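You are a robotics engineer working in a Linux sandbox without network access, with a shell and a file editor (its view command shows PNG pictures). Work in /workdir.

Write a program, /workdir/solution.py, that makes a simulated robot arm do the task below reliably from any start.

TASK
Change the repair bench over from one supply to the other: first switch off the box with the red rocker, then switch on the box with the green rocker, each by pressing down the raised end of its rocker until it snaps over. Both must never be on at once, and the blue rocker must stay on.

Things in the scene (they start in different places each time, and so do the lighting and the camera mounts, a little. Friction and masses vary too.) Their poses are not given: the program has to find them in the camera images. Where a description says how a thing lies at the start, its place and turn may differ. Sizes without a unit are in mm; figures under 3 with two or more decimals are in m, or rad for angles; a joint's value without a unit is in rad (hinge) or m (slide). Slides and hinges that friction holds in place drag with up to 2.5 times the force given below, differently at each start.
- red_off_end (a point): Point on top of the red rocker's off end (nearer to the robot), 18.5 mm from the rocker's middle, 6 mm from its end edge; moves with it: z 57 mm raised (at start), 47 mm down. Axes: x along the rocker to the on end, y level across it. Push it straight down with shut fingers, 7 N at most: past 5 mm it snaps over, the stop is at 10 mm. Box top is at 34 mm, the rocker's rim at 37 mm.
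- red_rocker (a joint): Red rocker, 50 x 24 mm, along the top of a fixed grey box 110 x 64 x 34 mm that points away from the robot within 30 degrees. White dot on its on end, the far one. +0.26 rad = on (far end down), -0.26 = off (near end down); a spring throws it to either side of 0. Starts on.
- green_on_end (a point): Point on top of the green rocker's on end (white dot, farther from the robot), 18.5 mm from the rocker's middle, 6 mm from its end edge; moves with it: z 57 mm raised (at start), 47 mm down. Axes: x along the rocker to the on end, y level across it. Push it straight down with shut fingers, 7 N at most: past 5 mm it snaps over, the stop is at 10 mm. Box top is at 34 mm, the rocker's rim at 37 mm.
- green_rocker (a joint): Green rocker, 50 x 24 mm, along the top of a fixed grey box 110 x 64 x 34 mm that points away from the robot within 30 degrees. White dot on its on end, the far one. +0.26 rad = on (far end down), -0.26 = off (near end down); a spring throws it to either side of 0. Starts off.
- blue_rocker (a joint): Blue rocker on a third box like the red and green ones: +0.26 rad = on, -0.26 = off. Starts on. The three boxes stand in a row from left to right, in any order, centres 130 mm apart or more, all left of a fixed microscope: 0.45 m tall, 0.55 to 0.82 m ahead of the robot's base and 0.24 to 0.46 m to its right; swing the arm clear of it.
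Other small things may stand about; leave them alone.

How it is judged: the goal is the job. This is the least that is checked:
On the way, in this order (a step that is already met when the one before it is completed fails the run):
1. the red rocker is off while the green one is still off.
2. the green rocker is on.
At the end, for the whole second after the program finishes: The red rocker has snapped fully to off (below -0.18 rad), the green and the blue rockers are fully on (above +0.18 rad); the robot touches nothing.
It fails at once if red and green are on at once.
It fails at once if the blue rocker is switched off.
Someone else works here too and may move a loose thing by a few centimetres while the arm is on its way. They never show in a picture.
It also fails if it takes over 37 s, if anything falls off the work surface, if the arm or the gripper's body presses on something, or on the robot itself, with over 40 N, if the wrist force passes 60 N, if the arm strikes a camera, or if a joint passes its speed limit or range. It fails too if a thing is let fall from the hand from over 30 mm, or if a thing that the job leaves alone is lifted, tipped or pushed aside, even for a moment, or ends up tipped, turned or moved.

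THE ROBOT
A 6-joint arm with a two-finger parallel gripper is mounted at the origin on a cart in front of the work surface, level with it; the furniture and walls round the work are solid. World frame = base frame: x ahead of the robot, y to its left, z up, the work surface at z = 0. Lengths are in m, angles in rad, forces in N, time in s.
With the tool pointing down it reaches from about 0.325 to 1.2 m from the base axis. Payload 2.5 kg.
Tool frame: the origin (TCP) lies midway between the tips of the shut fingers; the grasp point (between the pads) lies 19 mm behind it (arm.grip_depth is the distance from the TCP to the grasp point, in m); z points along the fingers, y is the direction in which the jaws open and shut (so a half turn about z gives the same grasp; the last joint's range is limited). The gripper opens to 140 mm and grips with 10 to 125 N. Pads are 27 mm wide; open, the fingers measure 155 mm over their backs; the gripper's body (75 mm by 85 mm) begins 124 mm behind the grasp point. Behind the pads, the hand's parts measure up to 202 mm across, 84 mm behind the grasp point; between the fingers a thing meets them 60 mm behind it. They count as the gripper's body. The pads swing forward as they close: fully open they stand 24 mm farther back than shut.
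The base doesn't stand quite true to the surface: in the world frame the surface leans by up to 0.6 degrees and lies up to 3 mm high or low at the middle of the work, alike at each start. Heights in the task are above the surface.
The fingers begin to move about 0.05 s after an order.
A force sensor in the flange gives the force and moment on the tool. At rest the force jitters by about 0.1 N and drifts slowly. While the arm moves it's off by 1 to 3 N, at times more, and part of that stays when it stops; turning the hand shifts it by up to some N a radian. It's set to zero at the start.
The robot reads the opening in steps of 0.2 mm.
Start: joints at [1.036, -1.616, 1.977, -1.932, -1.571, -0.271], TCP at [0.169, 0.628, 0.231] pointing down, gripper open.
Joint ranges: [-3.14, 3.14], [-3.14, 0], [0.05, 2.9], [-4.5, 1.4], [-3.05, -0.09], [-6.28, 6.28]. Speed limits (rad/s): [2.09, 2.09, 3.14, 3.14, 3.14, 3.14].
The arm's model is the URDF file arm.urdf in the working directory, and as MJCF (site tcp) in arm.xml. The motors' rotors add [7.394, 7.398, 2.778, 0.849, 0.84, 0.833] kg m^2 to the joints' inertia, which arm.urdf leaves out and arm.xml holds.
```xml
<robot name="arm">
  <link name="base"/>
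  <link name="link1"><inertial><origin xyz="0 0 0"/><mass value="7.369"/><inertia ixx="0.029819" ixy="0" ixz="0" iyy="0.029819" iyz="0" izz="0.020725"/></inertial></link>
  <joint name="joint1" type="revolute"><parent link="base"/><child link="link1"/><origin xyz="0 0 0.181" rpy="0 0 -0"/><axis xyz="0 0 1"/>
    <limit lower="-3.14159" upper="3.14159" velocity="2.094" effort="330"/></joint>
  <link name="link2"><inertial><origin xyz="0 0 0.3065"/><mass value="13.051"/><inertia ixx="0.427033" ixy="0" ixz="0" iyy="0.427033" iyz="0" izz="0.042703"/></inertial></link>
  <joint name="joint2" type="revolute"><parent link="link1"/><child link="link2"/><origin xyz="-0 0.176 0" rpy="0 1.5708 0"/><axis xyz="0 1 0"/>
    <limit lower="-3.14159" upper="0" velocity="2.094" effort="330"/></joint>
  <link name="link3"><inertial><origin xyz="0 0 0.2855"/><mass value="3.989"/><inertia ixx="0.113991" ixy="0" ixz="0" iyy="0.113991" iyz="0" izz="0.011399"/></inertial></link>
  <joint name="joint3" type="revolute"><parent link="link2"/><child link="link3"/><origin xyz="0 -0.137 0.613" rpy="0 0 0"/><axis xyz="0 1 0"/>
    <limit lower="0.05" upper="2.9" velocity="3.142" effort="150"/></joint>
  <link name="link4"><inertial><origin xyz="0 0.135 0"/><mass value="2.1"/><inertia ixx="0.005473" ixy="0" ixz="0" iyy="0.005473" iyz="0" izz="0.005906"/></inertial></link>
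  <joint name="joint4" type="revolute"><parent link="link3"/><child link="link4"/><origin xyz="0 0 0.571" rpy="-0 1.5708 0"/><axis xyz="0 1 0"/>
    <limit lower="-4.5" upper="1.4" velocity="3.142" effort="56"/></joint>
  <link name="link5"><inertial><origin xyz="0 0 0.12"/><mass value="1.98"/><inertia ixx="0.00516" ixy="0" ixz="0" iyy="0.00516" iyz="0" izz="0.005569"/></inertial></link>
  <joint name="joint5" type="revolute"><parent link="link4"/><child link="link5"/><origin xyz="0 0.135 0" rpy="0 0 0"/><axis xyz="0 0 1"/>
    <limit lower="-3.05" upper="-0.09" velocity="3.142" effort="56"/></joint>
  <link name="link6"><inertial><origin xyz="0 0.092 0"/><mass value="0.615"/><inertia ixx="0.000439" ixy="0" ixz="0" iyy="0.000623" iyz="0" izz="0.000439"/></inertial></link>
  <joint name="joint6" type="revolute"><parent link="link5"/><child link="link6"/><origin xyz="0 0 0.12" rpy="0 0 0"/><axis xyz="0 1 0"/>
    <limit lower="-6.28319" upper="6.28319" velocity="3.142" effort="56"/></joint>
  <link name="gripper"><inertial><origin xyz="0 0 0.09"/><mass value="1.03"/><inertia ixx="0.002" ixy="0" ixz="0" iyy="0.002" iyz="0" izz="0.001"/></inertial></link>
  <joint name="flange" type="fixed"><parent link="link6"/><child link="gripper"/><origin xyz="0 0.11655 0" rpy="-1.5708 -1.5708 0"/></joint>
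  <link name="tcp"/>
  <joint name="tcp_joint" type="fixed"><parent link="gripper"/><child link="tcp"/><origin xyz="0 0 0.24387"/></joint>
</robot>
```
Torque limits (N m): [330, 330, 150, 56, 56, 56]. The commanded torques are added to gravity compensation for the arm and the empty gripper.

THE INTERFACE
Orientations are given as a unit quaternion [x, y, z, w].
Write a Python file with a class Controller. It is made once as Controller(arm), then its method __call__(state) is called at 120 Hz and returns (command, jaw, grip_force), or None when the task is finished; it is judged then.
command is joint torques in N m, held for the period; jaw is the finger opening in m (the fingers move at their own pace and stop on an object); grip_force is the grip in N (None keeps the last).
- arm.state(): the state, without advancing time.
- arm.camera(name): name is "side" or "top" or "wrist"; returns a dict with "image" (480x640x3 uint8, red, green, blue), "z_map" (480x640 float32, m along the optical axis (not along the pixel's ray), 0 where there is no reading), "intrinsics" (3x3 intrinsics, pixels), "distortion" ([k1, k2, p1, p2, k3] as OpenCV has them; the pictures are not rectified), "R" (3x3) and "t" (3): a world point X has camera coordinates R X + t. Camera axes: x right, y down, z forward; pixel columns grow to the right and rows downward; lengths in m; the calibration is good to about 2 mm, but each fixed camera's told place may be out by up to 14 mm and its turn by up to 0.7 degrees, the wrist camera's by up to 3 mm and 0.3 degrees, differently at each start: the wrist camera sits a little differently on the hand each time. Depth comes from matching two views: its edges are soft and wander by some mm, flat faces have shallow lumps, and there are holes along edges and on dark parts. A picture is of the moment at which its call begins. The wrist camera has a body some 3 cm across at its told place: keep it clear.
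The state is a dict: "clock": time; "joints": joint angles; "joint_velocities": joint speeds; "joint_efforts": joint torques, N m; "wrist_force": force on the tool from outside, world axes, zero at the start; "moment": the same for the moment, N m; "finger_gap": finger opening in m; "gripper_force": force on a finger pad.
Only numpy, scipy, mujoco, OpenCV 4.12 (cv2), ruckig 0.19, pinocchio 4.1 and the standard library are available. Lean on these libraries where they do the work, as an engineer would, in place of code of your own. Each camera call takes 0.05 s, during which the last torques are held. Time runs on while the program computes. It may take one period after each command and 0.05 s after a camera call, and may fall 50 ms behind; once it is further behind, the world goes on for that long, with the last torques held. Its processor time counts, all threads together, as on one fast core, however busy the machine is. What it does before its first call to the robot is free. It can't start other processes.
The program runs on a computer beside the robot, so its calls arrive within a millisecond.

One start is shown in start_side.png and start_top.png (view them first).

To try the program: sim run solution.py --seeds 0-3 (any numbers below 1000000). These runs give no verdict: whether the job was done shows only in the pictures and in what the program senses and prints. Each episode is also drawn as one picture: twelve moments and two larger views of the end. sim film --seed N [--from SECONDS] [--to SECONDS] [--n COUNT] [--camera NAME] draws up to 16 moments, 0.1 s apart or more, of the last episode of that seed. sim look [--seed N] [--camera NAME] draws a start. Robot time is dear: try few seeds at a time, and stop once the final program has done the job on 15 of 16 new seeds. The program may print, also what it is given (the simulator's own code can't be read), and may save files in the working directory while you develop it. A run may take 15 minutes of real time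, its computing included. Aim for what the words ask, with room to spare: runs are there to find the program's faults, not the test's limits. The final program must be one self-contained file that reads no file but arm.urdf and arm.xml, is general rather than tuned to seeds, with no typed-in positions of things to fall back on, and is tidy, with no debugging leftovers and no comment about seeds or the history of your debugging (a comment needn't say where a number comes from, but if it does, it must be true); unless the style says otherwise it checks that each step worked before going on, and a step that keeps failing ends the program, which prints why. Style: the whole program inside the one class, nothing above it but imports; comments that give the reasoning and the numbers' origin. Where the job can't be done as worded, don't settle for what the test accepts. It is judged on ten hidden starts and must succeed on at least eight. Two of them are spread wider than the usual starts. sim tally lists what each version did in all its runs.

View /workdir/start_side.png

View /workdir/start_top.png

```bash
cd /workdir; ls -la; cat arm.xml; sim --help; nproc
```

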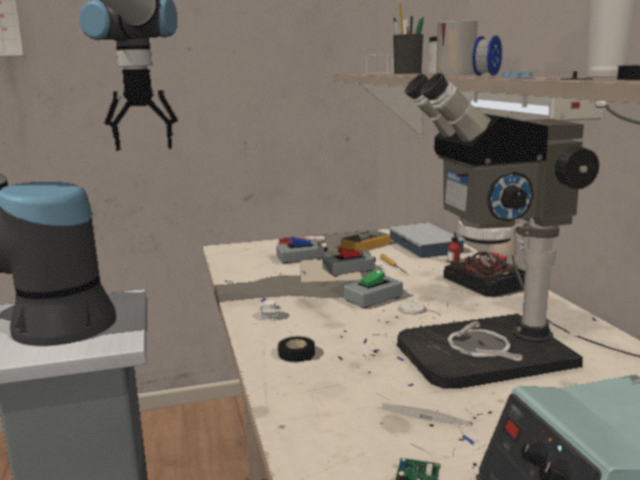

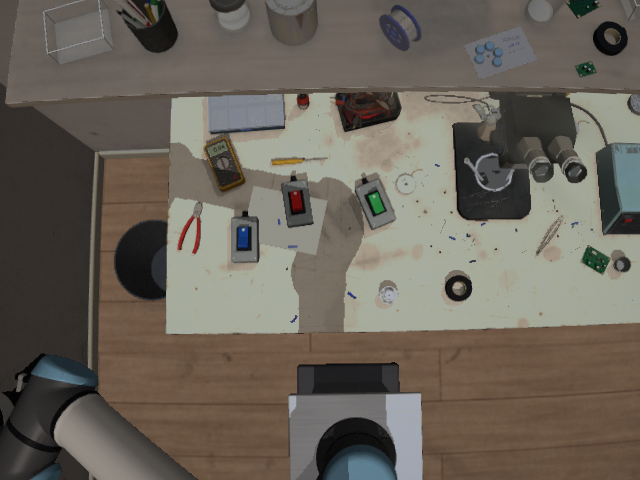

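```text
total 808
drwxr-xr-x  3 agent agent   4096 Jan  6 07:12 .
drwxr-xr-x 23 root  root    4096 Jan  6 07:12 ..
-rw-r--r--  1 agent agent   2862 Jan  1  1970 arm.urdf
-rw-r--r--  1 agent agent   1916 Jan  1  1970 arm.xml
drwxr-xr-x  2 agent agent   4096 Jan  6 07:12 pics
-rw-r--r--  1 agent agent 439244 Jan  1  1970 start_side.png
-rw-r--r--  1 agent agent 360906 Jan  1  1970 start_top.png
<mujoco model="arm">
  <compiler angle="radian" eulerseq="XYZ"/>
  <worldbody>
    <body name="link1" pos="0 0 0.181" euler="0 0 -0">
      <joint name="joint1" axis="0 0 1" range="-3.14159 3.14159" armature="7.39"/>
      <inertial pos="0 0 0" mass="7.369" fullinertia="0.029819 0.029819 0.020725 0 0 0"/>
      <body name="link2" pos="-0 0.176 0" euler="0 1.5708 0">
        <joint name="joint2" axis="0 1 0" range="-3.14159 0" armature="7.4"/>
        <inertial pos="0 0 0.3065" mass="13.051" fullinertia="0.427033 0.427033 0.042703 0 0 0"/>
        <body name="link3" pos="0 -0.137 0.613" euler="0 0 0">
          <joint name="joint3" axis="0 1 0" range="0.05 2.9" armature="2.78"/>
          <inertial pos="0 0 0.2855" mass="3.989" fullinertia="0.113991 0.113991 0.011399 0 0 0"/>
          <body name="link4" pos="0 0 0.571" euler="-0 1.5708 0">
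            <joint name="joint4" axis="0 1 0" range="-4.5 1.4" armature="0.849"/>
            <inertial pos="0 0.135 0" mass="2.1" fullinertia="0.005473 0.005473 0.005906 0 0 0"/>
            <body name="link5" pos="0 0.135 0" euler="0 0 0">
              <joint name="joint5" axis="0 0 1" range="-3.05 -0.09" armature="0.84"/>
              <inertial pos="0 0 0.12" mass="1.98" fullinertia="0.00516 0.00516 0.005569 0 0 0"/>
              <body name="link6" pos="0 0 0.12" euler="0 0 0">
                <joint name="joint6" axis="0 1 0" range="-6.28319 6.28319" armature="0.833"/>
                <inertial pos="0 0.092 0" mass="0.615" fullinertia="0.000439 0.000623 0.000439 0 0 0"/>
                <body name="gripper" pos="0 0.11655 0" euler="-1.5708 -1.5708 0">
                  <inertial pos="0 0 0.090" mass="1.03" diaginertia="0.002 0.002 0.001"/>
                  <site name="tcp" pos="0 0 0.24387"/>
                </body>
              </body>
            </body>
          </body>
        </body>
      </body>
    </body>
  </worldbody>
</mujoco>usage: sim [-h] {run,look,film,tally} ...

positional arguments:
  {run,look,film,tally}

options:
  -h, --help            show this help message and exit
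4
```

```bash
cd /workdir; sim run --help; sim look --help; sim film --help; for s in 1 2 3 4 5 6; do sim look --seed $s --camera top; done; sim look --seed 1 --camera wrist; ls pics
```

```text
usage: sim run [-h] [--seeds SEEDS] [--film] program

positional arguments:
  program

options:
  -h, --help     show this help message and exit
  --seeds SEEDS
  --film
usage: sim look [-h] [--seed SEED] [--camera CAMERA]

options:
  -h, --help       show this help message and exit
  --seed SEED
  --camera CAMERA
usage: sim film [-h] [--seed SEED] [--from START] [--to STOP] [--n N]
                [--camera CAMERA]

options:
  -h, --help       show this help message and exit
  --seed SEED
  --from START
  --to STOP
  --n N
  --camera CAMERA
picture: /workdir/pics/look_1.png
picture: /workdir/pics/look_2.png
picture: /workdir/pics/look_3.png
picture: /workdir/pics/look_4.png
picture: /workdir/pics/look_5.png
picture: /workdir/pics/look_6.png
picture: /workdir/pics/look_7.png
look_1.png
look_2.png
look_3.png
look_4.png
look_5.png
look_6.png
look_7.png
```

```bash
cd /workdir; python3 -c "
import cv2,numpy as np
im=[cv2.imread(f'pics/look_{i}.png') for i in range(1,8)]
print([i.shape for i in im])
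cv2.imwrite('m.png',np.vstack([np.hstack(im[:3]),np.hstack(im[3:6])]))"
```

View /workdir/m.png

View /workdir/pics/look_7.png

```text
[(480, 640, 3), (480, 640, 3), (480, 640, 3), (480, 640, 3), (480, 640, 3), (480, 640, 3), (480, 640, 3)]
```

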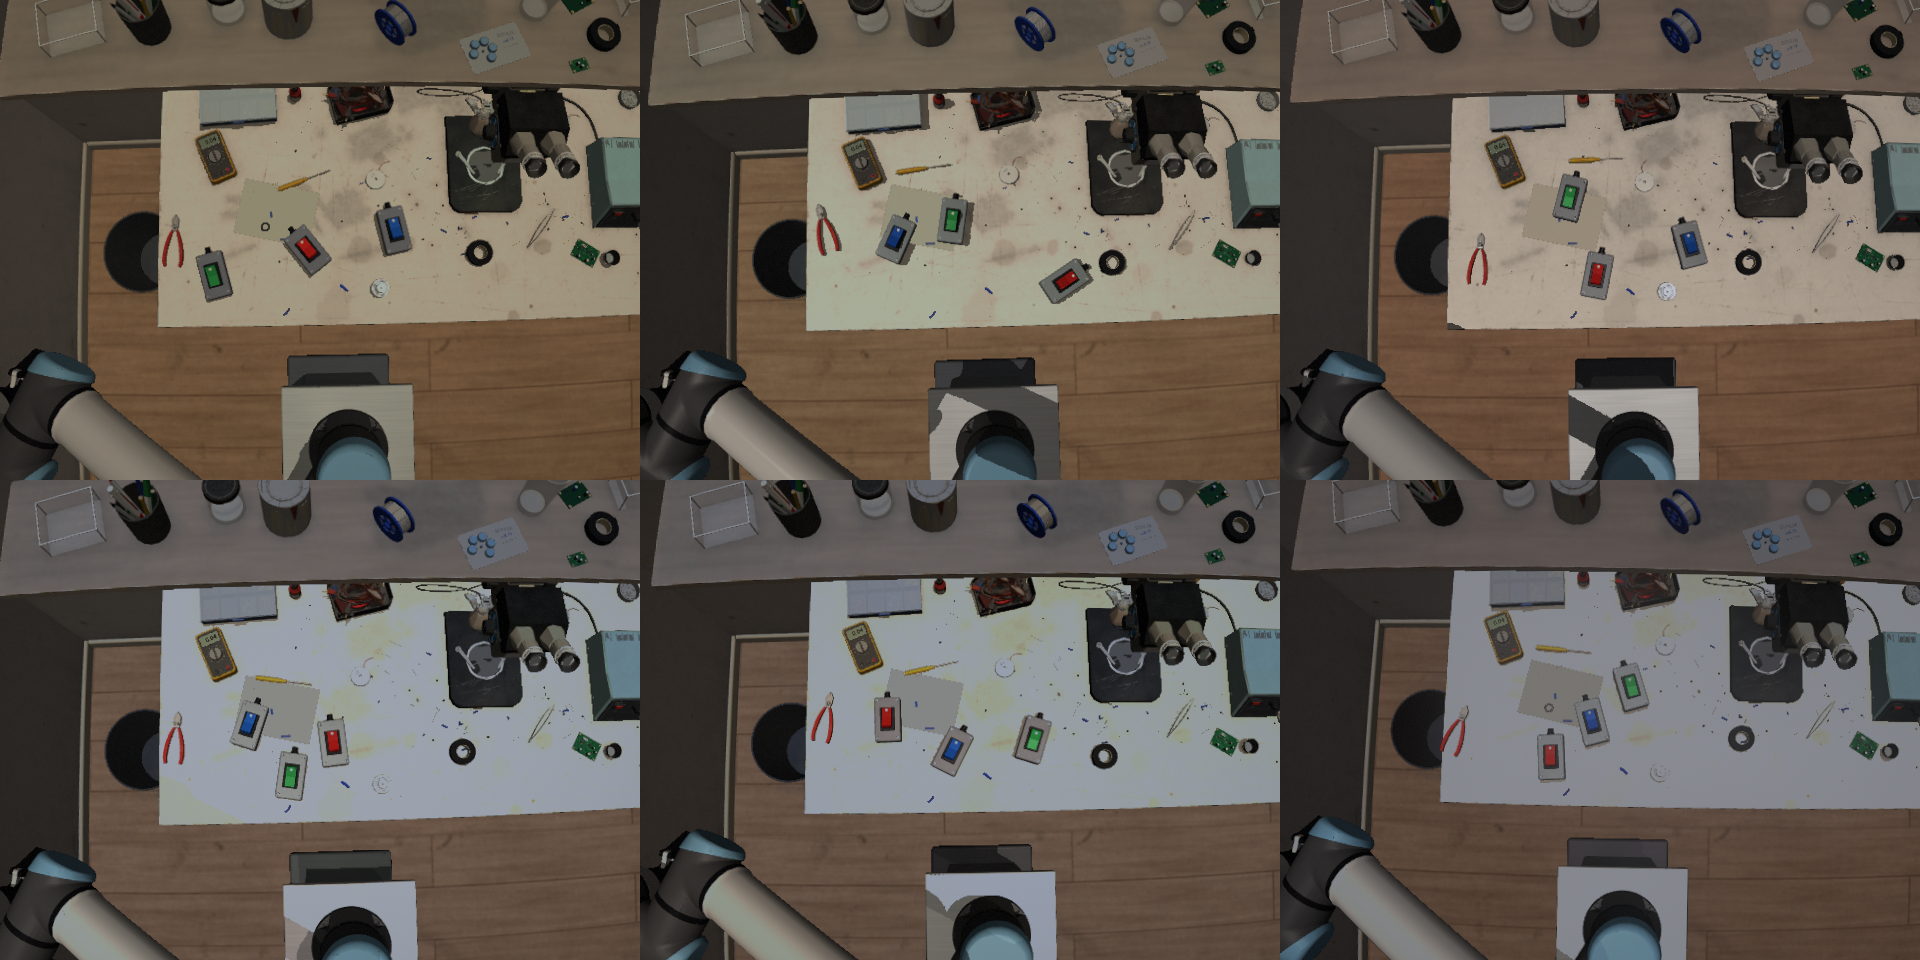

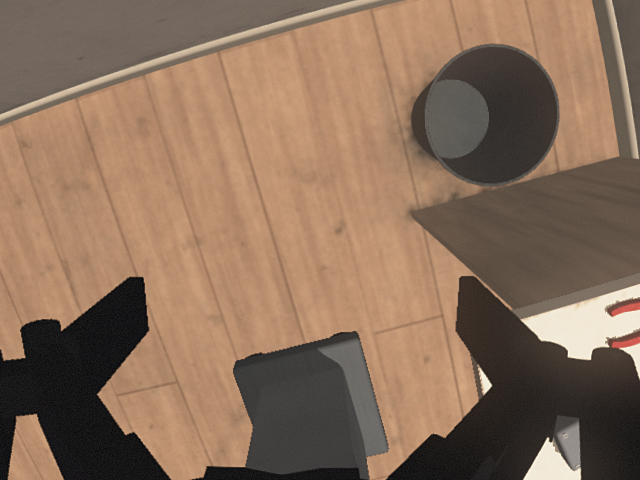

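```bash
cd /workdir; mkdir -p d; cat > dump.py <<'E'
import numpy as np, pickle, time, os
class Controller:
    def __init__(s, arm):
        s.arm=arm
    def __call__(s, st):
        d={n:s.arm.camera(n) for n in ('top','side','wrist')}; d['st']=st
        pickle.dump(d,open('d/start_%d.pkl'%len([f for f in os.listdir('d') if f.startswith('start')]+[]) +'_%d'%(time.time_ns()%10**9),'wb'))
        print(st, s.arm.grip_depth)
        for n in ('top','side','wrist'):
            c=d[n]; print(n,c['intrinsics'],c['distortion'],c['R'],-c['R'].T@c['t'])
        return None
E
sim run dump.py --seeds 1-3; ls d
```

```text
seed 1: ran (1.45 s)
  peaks (forces smoothed over 0.04 s; joint_speed as a share of its limit): {'wrist_N': 0.42, 'joint_speed': 0.0}
  printed:
    {'clock': 0.0, 'joints': array([ 1.03600474, -1.61593147,  1.97830622, -1.93161438, -1.57079642,
           -0.27099621]), 'joint_velocities': array([-3.17410702e-04,  3.33627302e-04, -1.47356470e-03, -7.47727051e-05,
            1.85229111e-03,  1.42852223e-03]), 'joint_efforts': array([-3.20196895e-01, -4.00676089e+01, -4.46535968e+01, -4.30514879e+00,
            2.53467714e-02,  4.52920256e-02]), 'wrist_force': array([0., 0., 0.]), 'moment': array([0.01264385, 0.00842875, 0.00476434]), 'gripper_force': 0.0, 'finger_gap': 0.140008} 0.0188
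    top [[578.99985075   0.         323.34091429]
     [  0.         578.99985075 238.7711358 ]
     [  0.           0.           1.        ]] [-0.1625277  0.         0.         0.         0.       ] [[-0.01892658 -0.99981495 -0.00344195]
     [-0.99422964  0.01918419 -0.10554335]
     [ 0.10558985  0.00142451 -0.99440875]] [0.34773519 0.06575917 1.40612273]
    side [[614.34771275   0.         319.64879574]
     [  0.         614.34771275 240.82786086]
     [  0.           0.           1.        ]] [-0.01653026  0.          0.          0.          0.        ] [[ 0.96603039 -0.25759232 -0.02077216]
     [-0.10136244 -0.30373859 -0.94734815]
     [ 0.2377203   0.91727262 -0.31953089]] [ 0.19766273 -1.18399375  0.48787128]
    wrist [[476.13014947   0.         317.14095392]
     [  0.         476.13014947 238.8913084 ]
     [  0.           0.           1.        ]] [-0.13067285  0.          0.          0.          0.        ] [[ 0.96582352 -0.25919406 -0.00183343]
     [-0.2522324  -0.94146468  0.22365838]
     [-0.05969704 -0.21555207 -0.97466588]] [0.19302984 0.69816777 0.45381048]
seed 2: ran (1.45 s)
  peaks (forces smoothed over 0.04 s; joint_speed as a share of its limit): {'wrist_N': 0.42, 'joint_speed': 0.0}
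  printed:
    {'clock': 0.0, 'joints': array([ 1.03601519, -1.6159312 ,  1.97831121, -1.93160737, -1.57080487,
           -0.27098998]), 'joint_velocities': array([-0.00052934, -0.00072741,  0.00105833,  0.00060911,  0.00102884,
           -0.0013039 ]), 'joint_efforts': array([-3.30533392e-01, -4.01103331e+01, -4.46794798e+01, -4.31331300e+00,
           -2.38150142e-02, -3.47572883e-02]), 'wrist_force': array([0., 0., 0.]), 'moment': array([-0.0001941 ,  0.00183688,  0.00138518]), 'gripper_force': 0.0, 'finger_gap': 0.140008} 0.0188
    top [[578.99985075   0.         323.34091429]
     [  0.         578.99985075 238.7711358 ]
     [  0.           0.           1.        ]] [-0.1625277  0.         0.         0.         0.       ] [[-0.03053527 -0.99947039 -0.01124848]
     [-0.9911604   0.03173117 -0.12881843]
     [ 0.12910714  0.00721554 -0.9916044 ]] [0.34130333 0.05431176 1.44394967]
    side [[614.34771275   0.         319.64879574]
     [  0.         614.34771275 240.82786086]
     [  0.           0.           1.        ]] [-0.01653026  0.          0.          0.          0.        ] [[ 0.9664533  -0.25593758 -0.02153998]
     [-0.09175229 -0.26570084 -0.95967942]
     [ 0.23989483  0.92946168 -0.28027031]] [ 0.20492862 -1.18410898  0.48431851]
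    wrist [[476.13014947   0.         317.14095392]
     [  0.         476.13014947 238.8913084 ]
     [  0.           0.           1.        ]] [-0.13067285  0.          0.          0.          0.        ] [[ 0.96582352 -0.25919406 -0.00183343]
     [-0.2522324  -0.94146468  0.22365838]
     [-0.05969704 -0.21555207 -0.97466588]] [0.19302764 0.69816435 0.45381351]
seed 3: ran (1.45 s)
  peaks (forces smoothed over 0.04 s; joint_speed as a share of its limit): {'wrist_N': 0.42, 'joint_speed': 0.0}
  printed:
    {'clock': 0.0, 'joints': array([ 1.03600766, -1.6159326 ,  1.97830346, -1.93160825, -1.57078597,
           -0.27100031]), 'joint_velocities': array([-0.00080921,  0.00088316,  0.00016362,  0.0009474 , -0.00033662,
           -0.00090482]), 'joint_efforts': array([-3.71100093e-01, -4.01821139e+01, -4.46903992e+01, -4.25893587e+00,
           -9.43147162e-04, -6.79432160e-03]), 'wrist_force': array([0., 0., 0.]), 'moment': array([-0.0099538 ,  0.00155904,  0.00758803]), 'gripper_force': 0.0, 'finger_gap': 0.140008} 0.0188
    top [[578.99985075   0.         323.34091429]
     [  0.         578.99985075 238.7711358 ]
     [  0.           0.           1.        ]] [-0.1625277  0.         0.         0.         0.       ] [[-1.21228485e-02 -9.99924434e-01 -2.04025859e-03]
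     [-9.93568502e-01  1.22754703e-02 -1.12565294e-01]
     [ 1.12581833e-01  6.62524663e-04 -9.93642235e-01]] [0.35557168 0.05440118 1.43707212]
    side [[614.34771275   0.         319.64879574]
     [  0.         614.34771275 240.82786086]
     [  0.           0.           1.        ]] [-0.01653026  0.          0.          0.          0.        ] [[ 0.96512559 -0.26069035  0.02394027]
     [-0.05846729 -0.30378627 -0.95094452]
     [ 0.25517478  0.91638117 -0.30843376]] [ 0.17925267 -1.1829889   0.48260718]
    wrist [[476.13014947   0.         317.14095392]
     [  0.         476.13014947 238.8913084 ]
     [  0.           0.           1.        ]] [-0.13067285  0.          0.          0.          0.        ] [[ 0.96582352 -0.25919406 -0.00183343]
     [-0.2522324  -0.94146468  0.22365838]
     [-0.05969704 -0.21555207 -0.97466588]] [0.19302981 0.69816661 0.45380938]
3 run
start_0.pkl_227436210
start_1.pkl_237003249
start_2.pkl_838931897
```

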